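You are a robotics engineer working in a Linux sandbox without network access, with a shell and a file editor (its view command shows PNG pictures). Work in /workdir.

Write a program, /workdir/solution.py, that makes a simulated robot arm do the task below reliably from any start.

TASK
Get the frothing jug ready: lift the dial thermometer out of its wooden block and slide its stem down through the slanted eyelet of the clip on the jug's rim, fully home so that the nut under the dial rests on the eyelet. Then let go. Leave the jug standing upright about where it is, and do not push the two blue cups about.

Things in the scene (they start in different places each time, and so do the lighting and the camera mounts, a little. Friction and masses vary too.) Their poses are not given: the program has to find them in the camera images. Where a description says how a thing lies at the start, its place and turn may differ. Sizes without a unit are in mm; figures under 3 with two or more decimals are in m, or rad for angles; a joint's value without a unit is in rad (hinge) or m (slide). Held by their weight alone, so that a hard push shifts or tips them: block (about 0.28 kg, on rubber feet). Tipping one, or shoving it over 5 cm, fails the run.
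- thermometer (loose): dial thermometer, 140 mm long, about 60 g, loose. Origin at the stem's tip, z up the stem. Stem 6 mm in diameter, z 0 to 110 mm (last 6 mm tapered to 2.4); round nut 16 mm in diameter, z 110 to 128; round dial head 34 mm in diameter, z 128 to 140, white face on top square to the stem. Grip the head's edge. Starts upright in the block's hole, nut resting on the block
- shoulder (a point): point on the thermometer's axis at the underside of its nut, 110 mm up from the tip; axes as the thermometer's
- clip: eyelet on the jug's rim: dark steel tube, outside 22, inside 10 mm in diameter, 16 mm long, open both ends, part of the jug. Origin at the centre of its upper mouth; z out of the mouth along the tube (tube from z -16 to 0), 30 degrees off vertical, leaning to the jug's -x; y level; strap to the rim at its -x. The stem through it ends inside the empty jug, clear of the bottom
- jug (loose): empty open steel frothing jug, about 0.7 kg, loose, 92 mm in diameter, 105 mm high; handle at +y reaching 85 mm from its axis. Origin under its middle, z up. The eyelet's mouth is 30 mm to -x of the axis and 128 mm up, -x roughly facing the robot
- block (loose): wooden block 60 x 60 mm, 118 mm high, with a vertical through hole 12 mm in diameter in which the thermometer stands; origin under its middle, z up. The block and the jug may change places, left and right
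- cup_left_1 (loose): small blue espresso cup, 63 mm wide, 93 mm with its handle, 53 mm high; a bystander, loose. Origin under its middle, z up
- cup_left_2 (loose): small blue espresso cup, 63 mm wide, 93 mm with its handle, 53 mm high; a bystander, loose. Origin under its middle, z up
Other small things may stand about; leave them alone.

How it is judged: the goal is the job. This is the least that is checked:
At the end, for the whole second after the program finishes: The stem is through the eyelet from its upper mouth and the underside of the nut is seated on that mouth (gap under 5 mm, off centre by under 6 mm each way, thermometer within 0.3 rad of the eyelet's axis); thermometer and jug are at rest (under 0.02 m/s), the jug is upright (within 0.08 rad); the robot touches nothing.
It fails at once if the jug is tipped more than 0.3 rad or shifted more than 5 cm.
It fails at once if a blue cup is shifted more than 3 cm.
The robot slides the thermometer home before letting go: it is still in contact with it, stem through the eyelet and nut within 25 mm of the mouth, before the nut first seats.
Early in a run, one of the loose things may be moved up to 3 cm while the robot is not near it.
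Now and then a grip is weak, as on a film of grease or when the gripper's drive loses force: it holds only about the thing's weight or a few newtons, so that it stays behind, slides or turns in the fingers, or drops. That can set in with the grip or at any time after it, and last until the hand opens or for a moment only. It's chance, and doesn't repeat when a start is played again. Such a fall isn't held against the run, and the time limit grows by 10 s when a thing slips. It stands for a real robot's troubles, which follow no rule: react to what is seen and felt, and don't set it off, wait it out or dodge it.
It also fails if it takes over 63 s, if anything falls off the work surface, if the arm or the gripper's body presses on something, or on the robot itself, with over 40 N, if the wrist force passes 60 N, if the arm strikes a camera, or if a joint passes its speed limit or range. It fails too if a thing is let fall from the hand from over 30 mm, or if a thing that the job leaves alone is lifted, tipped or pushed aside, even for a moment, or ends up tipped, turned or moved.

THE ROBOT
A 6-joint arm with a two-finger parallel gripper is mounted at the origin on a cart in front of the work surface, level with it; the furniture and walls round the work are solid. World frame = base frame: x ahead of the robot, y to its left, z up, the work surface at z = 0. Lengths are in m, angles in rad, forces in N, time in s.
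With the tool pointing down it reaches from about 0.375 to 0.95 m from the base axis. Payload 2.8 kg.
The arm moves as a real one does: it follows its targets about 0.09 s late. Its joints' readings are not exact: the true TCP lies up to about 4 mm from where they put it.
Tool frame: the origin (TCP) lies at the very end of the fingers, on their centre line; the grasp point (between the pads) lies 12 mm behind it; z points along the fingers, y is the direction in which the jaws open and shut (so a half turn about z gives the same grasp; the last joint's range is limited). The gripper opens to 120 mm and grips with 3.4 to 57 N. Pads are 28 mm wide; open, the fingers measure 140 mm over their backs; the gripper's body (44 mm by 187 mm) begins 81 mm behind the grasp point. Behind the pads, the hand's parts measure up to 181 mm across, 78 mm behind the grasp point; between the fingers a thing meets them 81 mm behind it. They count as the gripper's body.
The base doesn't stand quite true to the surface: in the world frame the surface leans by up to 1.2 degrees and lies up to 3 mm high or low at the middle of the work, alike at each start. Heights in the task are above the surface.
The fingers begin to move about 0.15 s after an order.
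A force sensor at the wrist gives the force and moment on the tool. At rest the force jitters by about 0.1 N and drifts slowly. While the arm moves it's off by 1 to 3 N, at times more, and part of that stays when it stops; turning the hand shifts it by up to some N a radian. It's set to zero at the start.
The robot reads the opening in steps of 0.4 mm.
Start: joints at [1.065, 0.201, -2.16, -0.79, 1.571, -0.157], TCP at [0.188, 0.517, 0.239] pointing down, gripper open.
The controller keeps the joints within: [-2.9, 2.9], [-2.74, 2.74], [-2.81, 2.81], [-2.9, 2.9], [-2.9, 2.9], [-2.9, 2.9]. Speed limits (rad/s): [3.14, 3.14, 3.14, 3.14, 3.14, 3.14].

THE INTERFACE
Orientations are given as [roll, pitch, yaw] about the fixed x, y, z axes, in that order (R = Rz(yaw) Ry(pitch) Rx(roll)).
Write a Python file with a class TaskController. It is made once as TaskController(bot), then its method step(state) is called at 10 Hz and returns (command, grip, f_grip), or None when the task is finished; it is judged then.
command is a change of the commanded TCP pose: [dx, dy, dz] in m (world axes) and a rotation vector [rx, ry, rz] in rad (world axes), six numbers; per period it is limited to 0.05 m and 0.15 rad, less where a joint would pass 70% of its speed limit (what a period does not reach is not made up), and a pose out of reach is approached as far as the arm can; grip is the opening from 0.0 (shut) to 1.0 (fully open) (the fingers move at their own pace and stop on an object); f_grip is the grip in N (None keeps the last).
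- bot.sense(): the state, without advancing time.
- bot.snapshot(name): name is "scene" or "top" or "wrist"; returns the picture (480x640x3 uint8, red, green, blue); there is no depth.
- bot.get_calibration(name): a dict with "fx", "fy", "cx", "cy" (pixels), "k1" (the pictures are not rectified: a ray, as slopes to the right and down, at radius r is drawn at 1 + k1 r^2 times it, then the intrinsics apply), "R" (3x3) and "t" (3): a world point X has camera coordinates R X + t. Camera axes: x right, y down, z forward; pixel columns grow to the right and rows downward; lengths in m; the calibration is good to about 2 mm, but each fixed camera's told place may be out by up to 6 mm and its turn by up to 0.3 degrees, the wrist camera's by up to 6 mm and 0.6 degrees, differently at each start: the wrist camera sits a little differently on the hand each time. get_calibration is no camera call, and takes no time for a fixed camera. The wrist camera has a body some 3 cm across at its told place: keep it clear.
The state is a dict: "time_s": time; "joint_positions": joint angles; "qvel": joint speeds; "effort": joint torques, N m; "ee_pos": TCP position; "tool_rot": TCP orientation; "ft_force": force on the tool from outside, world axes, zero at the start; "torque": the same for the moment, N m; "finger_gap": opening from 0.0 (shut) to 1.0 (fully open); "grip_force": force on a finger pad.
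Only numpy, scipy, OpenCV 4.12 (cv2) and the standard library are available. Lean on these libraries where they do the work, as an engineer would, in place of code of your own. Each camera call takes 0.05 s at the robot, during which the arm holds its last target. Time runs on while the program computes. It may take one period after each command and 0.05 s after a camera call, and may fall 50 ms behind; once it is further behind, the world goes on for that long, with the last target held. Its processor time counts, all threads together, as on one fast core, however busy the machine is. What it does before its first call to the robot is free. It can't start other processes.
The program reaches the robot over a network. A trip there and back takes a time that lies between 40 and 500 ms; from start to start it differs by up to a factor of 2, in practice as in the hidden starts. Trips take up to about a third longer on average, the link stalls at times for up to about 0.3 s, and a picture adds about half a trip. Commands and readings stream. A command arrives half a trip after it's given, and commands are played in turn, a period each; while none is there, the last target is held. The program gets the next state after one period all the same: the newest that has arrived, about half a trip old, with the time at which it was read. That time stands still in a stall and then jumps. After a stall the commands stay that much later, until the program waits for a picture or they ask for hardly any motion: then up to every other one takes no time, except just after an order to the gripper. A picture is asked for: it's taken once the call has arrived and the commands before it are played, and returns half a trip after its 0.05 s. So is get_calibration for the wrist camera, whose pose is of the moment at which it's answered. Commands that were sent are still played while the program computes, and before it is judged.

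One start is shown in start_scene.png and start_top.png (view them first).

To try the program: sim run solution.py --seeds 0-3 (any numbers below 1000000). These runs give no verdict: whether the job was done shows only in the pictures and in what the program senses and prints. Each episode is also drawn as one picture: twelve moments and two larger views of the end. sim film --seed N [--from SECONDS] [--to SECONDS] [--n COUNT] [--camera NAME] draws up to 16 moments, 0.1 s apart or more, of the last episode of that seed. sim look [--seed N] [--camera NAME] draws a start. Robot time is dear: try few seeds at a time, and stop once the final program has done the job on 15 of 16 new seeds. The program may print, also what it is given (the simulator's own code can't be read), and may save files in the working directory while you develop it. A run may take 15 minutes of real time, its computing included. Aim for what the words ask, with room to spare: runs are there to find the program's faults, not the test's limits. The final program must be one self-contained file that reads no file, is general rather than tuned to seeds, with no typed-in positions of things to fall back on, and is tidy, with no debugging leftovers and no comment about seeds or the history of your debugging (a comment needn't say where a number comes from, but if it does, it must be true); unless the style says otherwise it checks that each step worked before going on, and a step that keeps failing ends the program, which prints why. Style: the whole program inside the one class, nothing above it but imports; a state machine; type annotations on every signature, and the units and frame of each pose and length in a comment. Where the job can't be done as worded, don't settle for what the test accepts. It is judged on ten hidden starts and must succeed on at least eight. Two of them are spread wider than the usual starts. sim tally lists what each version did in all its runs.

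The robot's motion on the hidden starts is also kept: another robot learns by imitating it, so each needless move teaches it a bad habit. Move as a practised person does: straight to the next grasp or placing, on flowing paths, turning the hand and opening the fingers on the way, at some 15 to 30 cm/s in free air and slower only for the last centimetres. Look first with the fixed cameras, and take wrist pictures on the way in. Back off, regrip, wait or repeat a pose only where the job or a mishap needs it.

View /workdir/start_scene.png

View /workdir/start_top.png

```bash
cd /workdir; ls -la; sim --help; sim run --help; sim look --help; sim film --help; nproc; python3 -c "import numpy,scipy,cv2,sys;print(sys.version,numpy.__version__,scipy.__version__,cv2.__version__)"
```

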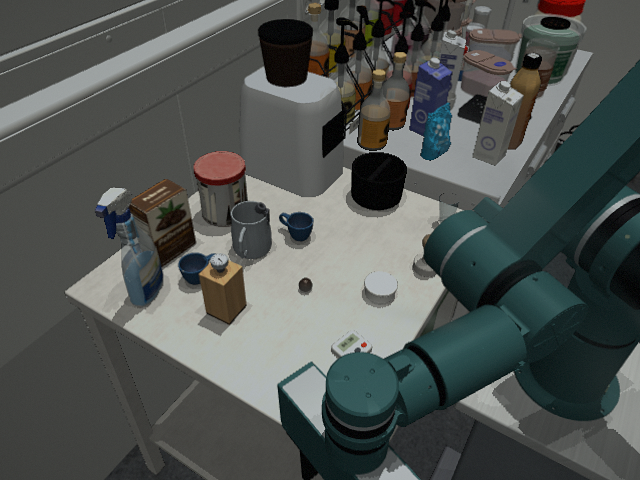

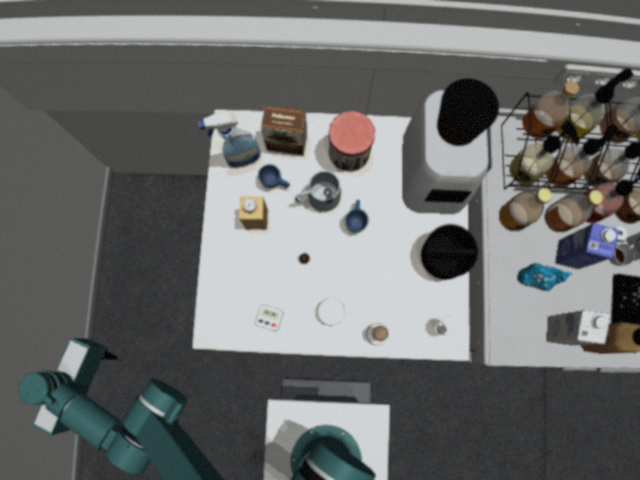

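```text
total 924
drwxr-xr-x  3 agent agent   4096 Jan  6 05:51 .
drwxr-xr-x 23 root  root    4096 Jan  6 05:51 ..
drwxr-xr-x  2 agent agent   4096 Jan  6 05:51 pics
-rw-r--r--  1 agent agent 463455 Jan  1  1970 start_scene.png
-rw-r--r--  1 agent agent 463532 Jan  1  1970 start_top.png
usage: sim [-h] {run,look,film,tally} ...

positional arguments:
  {run,look,film,tally}

options:
  -h, --help            show this help message and exit
usage: sim run [-h] [--seeds SEEDS] [--film] program

positional arguments:
  program

options:
  -h, --help     show this help message and exit
  --seeds SEEDS
  --film
usage: sim look [-h] [--seed SEED] [--camera CAMERA]

options:
  -h, --help       show this help message and exit
  --seed SEED
  --camera CAMERA
usage: sim film [-h] [--seed SEED] [--from START] [--to STOP] [--n N]
                [--camera CAMERA]

options:
  -h, --help       show this help message and exit
  --seed SEED
  --from START
  --to STOP
  --n N
  --camera CAMERA
4
3.13.15 (main, Aug  5 2026, 12:25:43) [GCC 15.3.0] 2.3.5 1.16.1 4.12.0
```

```bash
cd /workdir; for s in 0 1 2 3 4 5; do sim look --seed $s; done; sim look --seed 0 --camera wrist; ls pics
mkdir -p d; cat > probe.py <<'E'
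import numpy as np, cv2, pickle, time
class TaskController:
    def __init__(self,bot):
        self.bot=bot
    def step(self,s):
        print(s)
        D={}
        for n in ['scene','top','wrist']:
            c=self.bot.get_calibration(n); print(n,c, self.bot.sense()['time_s'])
            D[n]=(self.bot.snapshot(n),c); print(self.bot.sense()['time_s'])
        D['s']=s
        pickle.dump(D,open('d/probe_%d.pkl'%int(time.time()*10),'wb'))
        return None
E
sim run probe.py --seeds 0; ls d
```

```text
picture: /workdir/pics/look_1.png
picture: /workdir/pics/look_2.png
picture: /workdir/pics/look_3.png
picture: /workdir/pics/look_4.png
picture: /workdir/pics/look_5.png
picture: /workdir/pics/look_6.png
picture: /workdir/pics/look_7.png
look_1.png
look_2.png
look_3.png
look_4.png
look_5.png
look_6.png
look_7.png
seed 0: ran (1.77 s)
  peaks (forces smoothed over 0.04 s; joint_speed as a share of its limit): {'wrist_N': 1.11, 'joint_speed': 0.01}
  printed:
    {'time_s': 0.0, 'joint_positions': array([ 1.0644984 ,  0.20570069, -2.16715444, -0.78549025,  1.5707104 ,
           -0.15742012]), 'qvel': array([-6.17345295e-04,  1.41028732e-02, -2.29049780e-02,  1.59473284e-02,
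           -2.06564576e-03, -8.79432466e-05]), 'effort': array([ 2.71703040e-01, -2.30312548e+01,  1.51743855e+01, -3.80873363e+00,
            2.37996158e-02,  7.31302605e-03]), 'ee_pos': array([0.18557799, 0.51244341, 0.23177224]), 'tool_rot': array([-3.13907982,  0.01637713,  1.22193981]), 'ft_force': array([0., 0., 0.]), 'torque': array([-3.66622527e-05, -5.15849608e-04,  3.12042793e-04]), 'grip_force': 0.0, 'finger_gap': 0.9984510326449033}
    scene {'fx': 537.2241014323605, 'fy': 537.2241014323605, 'cx': 309.3829787828983, 'cy': 237.72482169488507, 'k1': 0.03185604791303156, 'R': array([[-0.87909311, -0.47603185, -0.02426874],
           [-0.29917245,  0.59068973, -0.74938741],
           [ 0.37106757, -0.65152077, -0.66168689]]), 't': array([0.46641733, 0.22093219, 1.01038561])} 0.0
    0.1167
    top {'fx': 530.7373617546285, 'fy': 530.7373617546285, 'cx': 320.83544525481386, 'cy': 238.8386578414144, 'k1': -0.12173787899911706, 'R': array([[-0.00459678, -0.99994547,  0.00937692],
           [-0.97745818,  0.0025137 , -0.21111414],
           [ 0.21107906, -0.01013599, -0.97741644]]), 't': array([0.04270079, 0.56412037, 1.31309862])} 0.1167
    0.2583
    wrist {'fx': 469.68842556681454, 'fy': 469.68842556681454, 'cx': 324.3802307832317, 'cy': 246.6005558487785, 'k1': 0.023844034836369262, 'R': array([[ 0.93967384, -0.34206886, -0.00140473],
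           [-0.32780014, -0.90163583,  0.28213454],
           [-0.09777599, -0.26465397, -0.95937382]]), 't': array([-0.02141178,  0.48609827,  0.55312376])} 0.3167
    0.45
1 run
probe_17992147475.pkl
```

```bash
cd /workdir; python3 -c "
import cv2,numpy as np
for i in range(1,8): print(cv2.imread(f'pics/look_{i}.png').shape)
ims=[cv2.imread(f'pics/look_{i}.png') for i in range(1,7)]
cv2.imwrite('d/a.png',np.vstack([np.hstack(ims[0:3]),np.hstack(ims[3:6])]))
"
```

View /workdir/d/a.png

View /workdir/pics/look_7.png

```text
(480, 640, 3)
(480, 640, 3)
(480, 640, 3)
(480, 640, 3)
(480, 640, 3)
(480, 640, 3)
(480, 640, 3)
```

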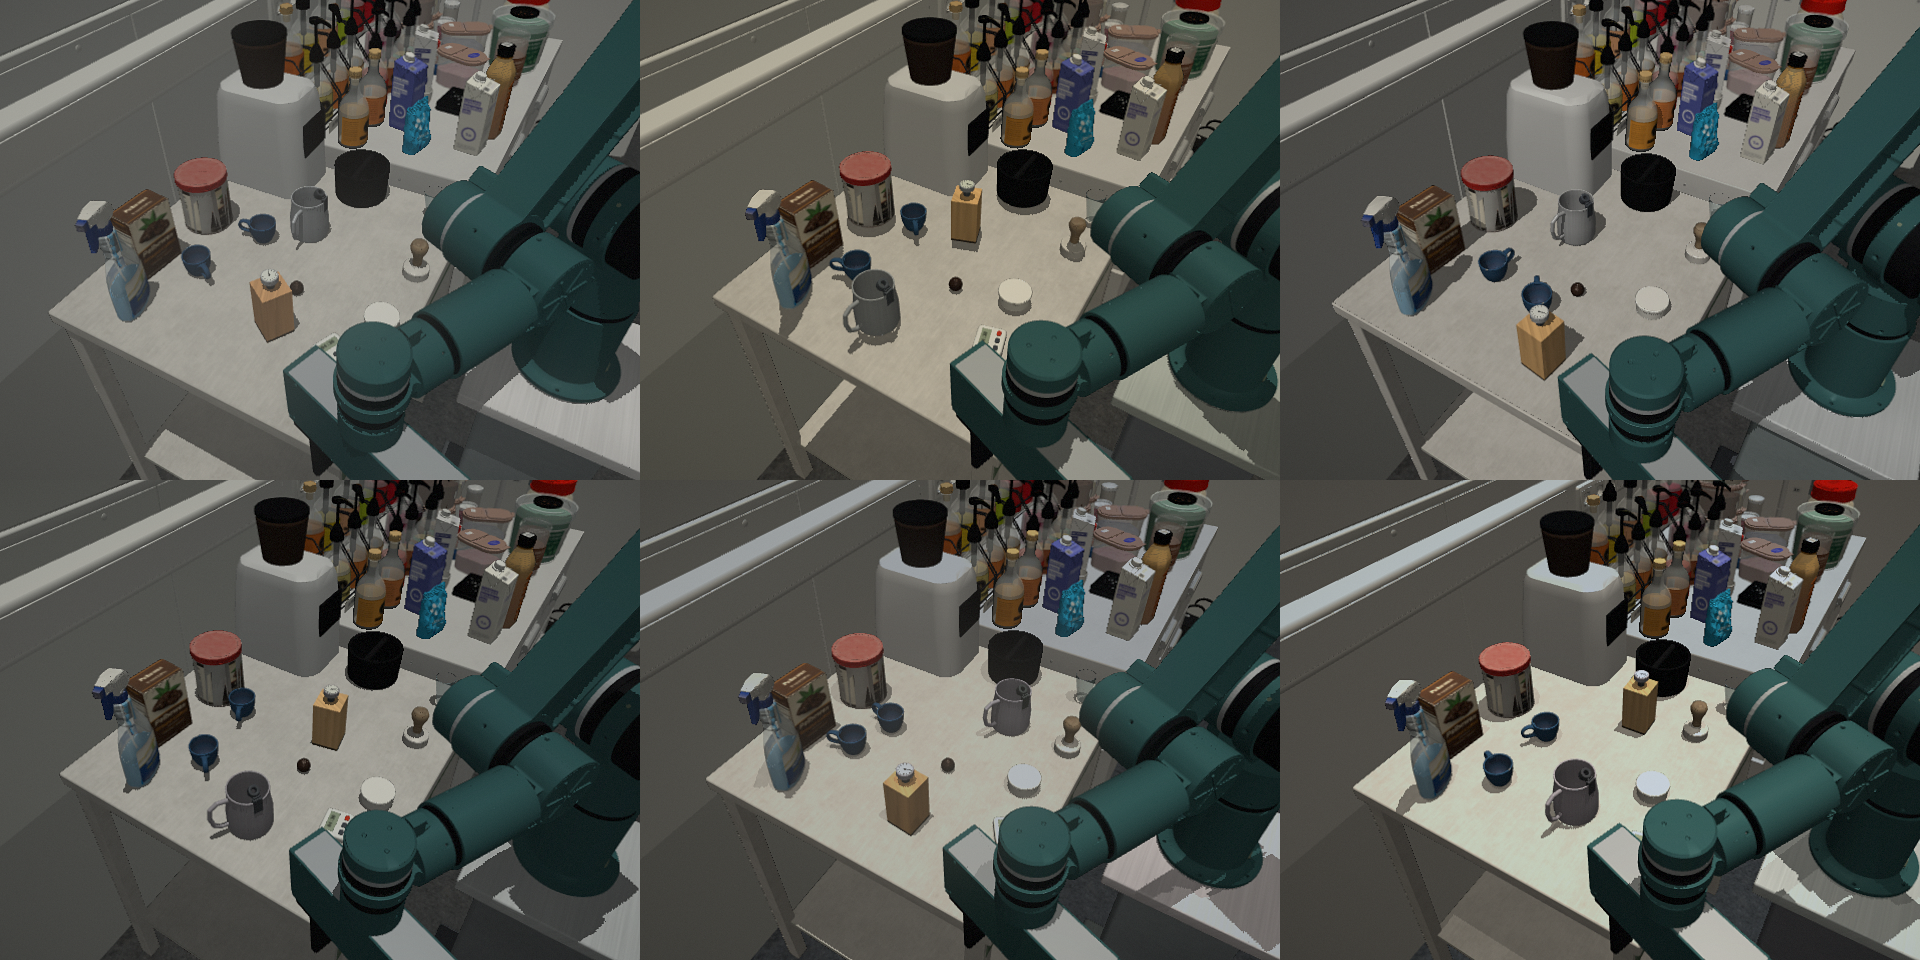

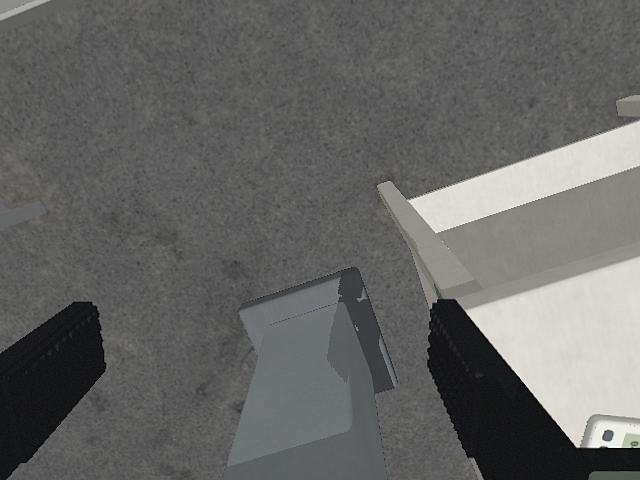

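```bash
cd /workdir; for s in 0 1 2 3 4 5; do sim look --seed $s --camera top; done; python3 -c "
import cv2,numpy as np,pickle,glob
from scipy.spatial.transform import Rotation as Ro
np.set_printoptions(precision=4,suppress=True)
D=pickle.load(open(glob.glob('d/probe*')[0],'rb'))
for n in ['scene','top','wrist']:
    c=D[n][1]; print(n,-c['R'].T@c['t'])
s=D['s'];R=Ro.from_euler('xyz',s['tool_rot']).as_matrix();c=D['wrist'][1]
print(R);print(R.T@(-c['R'].T@c['t']-s['ee_pos']));print(R.T@c['R'].T)
ims=[cv2.resize(cv2.imread(f'pics/look_{i}.png')[100:370,180:490],None,fx=2,fy=2,interpolation=cv2.INTER_CUBIC) for i in range(8,14)]
cv2.imwrite('d/a.png',np.vstack([np.hstack(ims[0:3]),np.hstack(ims[3:6])]))
cv2.imwrite('d/b.png',np.hstack([D[n][0][...,::-1] for n in ['scene','top','wrist']]))
"
```

View /workdir/d/a.png

View /workdir/d/b.png

```text
picture: /workdir/pics/look_8.png
picture: /workdir/pics/look_9.png
picture: /workdir/pics/look_10.png
picture: /workdir/pics/look_11.png
picture: /workdir/pics/look_12.png
picture: /workdir/pics/look_13.png
scene [0.1012 0.7498 0.8454]
top [0.2744 0.0546 1.4021]
wrist [0.2335 0.5773 0.3935]
[[ 0.3418  0.9397 -0.008 ]
 [ 0.9396 -0.3419 -0.0145]
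 [-0.0164 -0.0025 -0.9999]]
[ 0.0747  0.0225 -0.163 ]
[[-0.0002 -0.9639 -0.2664]
 [ 1.     -0.0005  0.001 ]
 [-0.0011 -0.2664  0.9639]]
```

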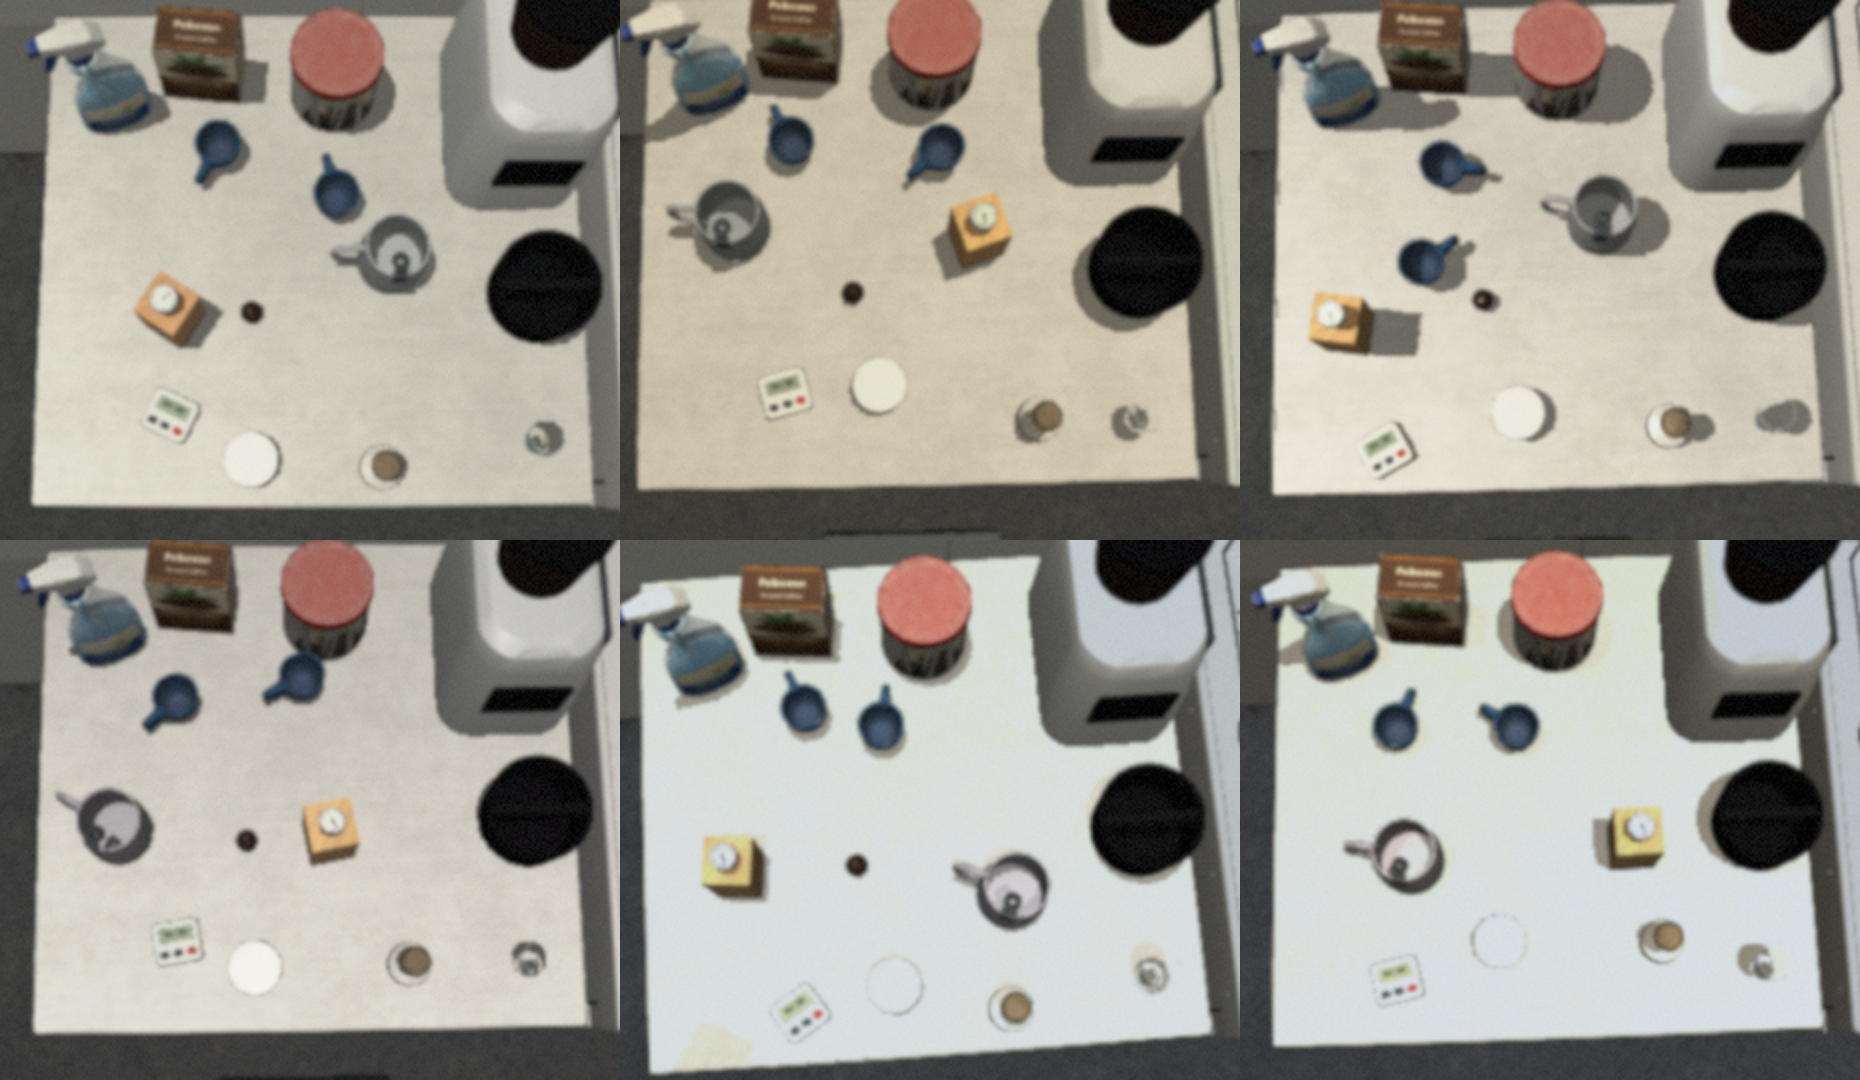

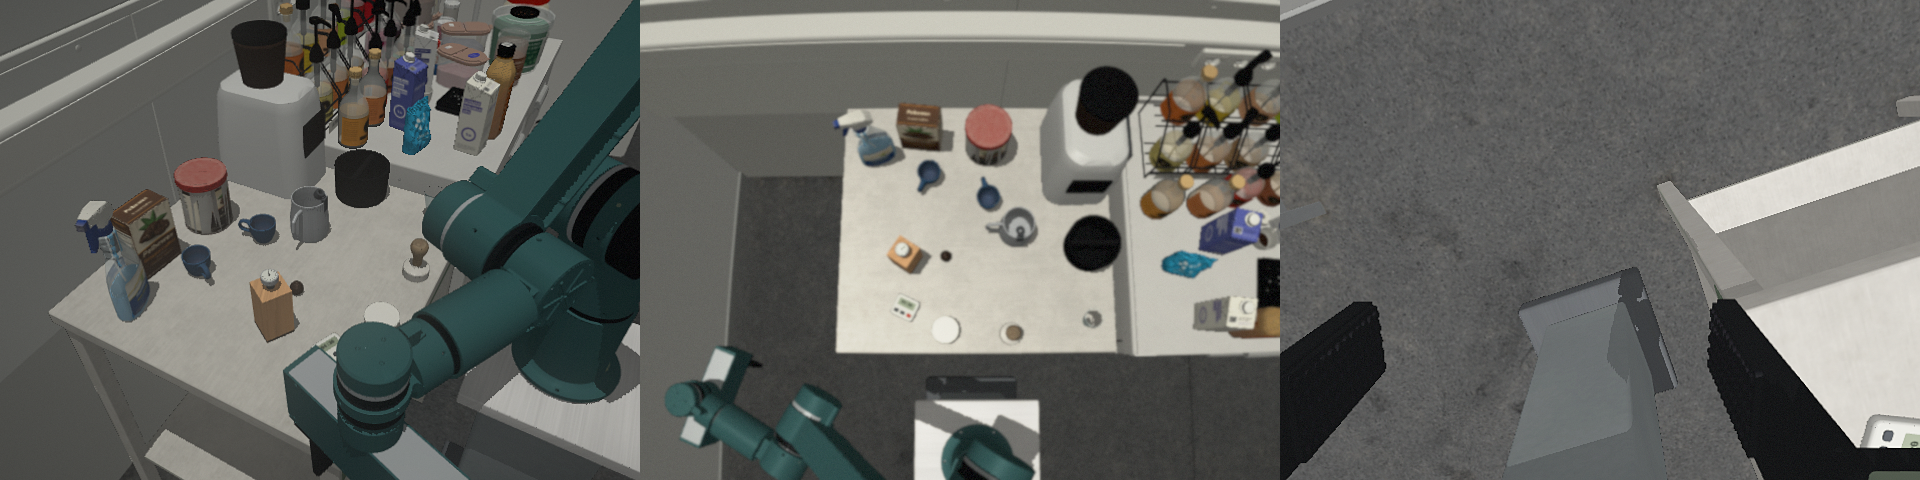

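```bash
cd /workdir; cat > util.py <<'E'
import cv2,numpy as np,pickle,glob
from scipy.spatial.transform import Rotation as Ro
np.set_printoptions(precision=4,suppress=True,linewidth=180)
def back(c,uv,z):
    K=np.array([[c['fx'],0,c['cx']],[0,c['fy'],c['cy']],[0,0,1]])
    p=cv2.undistortPoints(np.array([[uv]],float),K,np.array([c['k1'],0,0,0]))[0,0]
    d=c['R'].T@np.r_[p,1];o=-c['R'].T@c['t'];return o+d*(z-o[2])/d[2]
E
python3 -c "
from util import *
D=pickle.load(open(glob.glob('d/probe*')[0],'rb'))
print(back(D['top'][1],(262,249),.148),back(D['scene'][1],(269,275),.148))
print(back(D['top'][1],(380,231),.128),back(D['scene'][1],(319,194),.128))
print(back(D['top'][1],(379,224),.105),back(D['top'][1],(348,226),.09))
for p in [(197,352),(476,352),(208,109),(470,112)]: print(back(D['top'][1],p,0))
"
```

```text
[0.5206 0.1834 0.148 ] [0.5092 0.1867 0.148 ]
[ 0.569  -0.1049  0.128 ] [ 0.5543 -0.0953  0.128 ]
[ 0.5925 -0.1058  0.105 ] [ 0.591  -0.0283  0.09  ]
[0.276  0.3646 0.    ]
[ 0.2714 -0.367   0.    ]
[0.9616 0.3641 0.    ]
[ 0.9538 -0.3959  0.    ]
```

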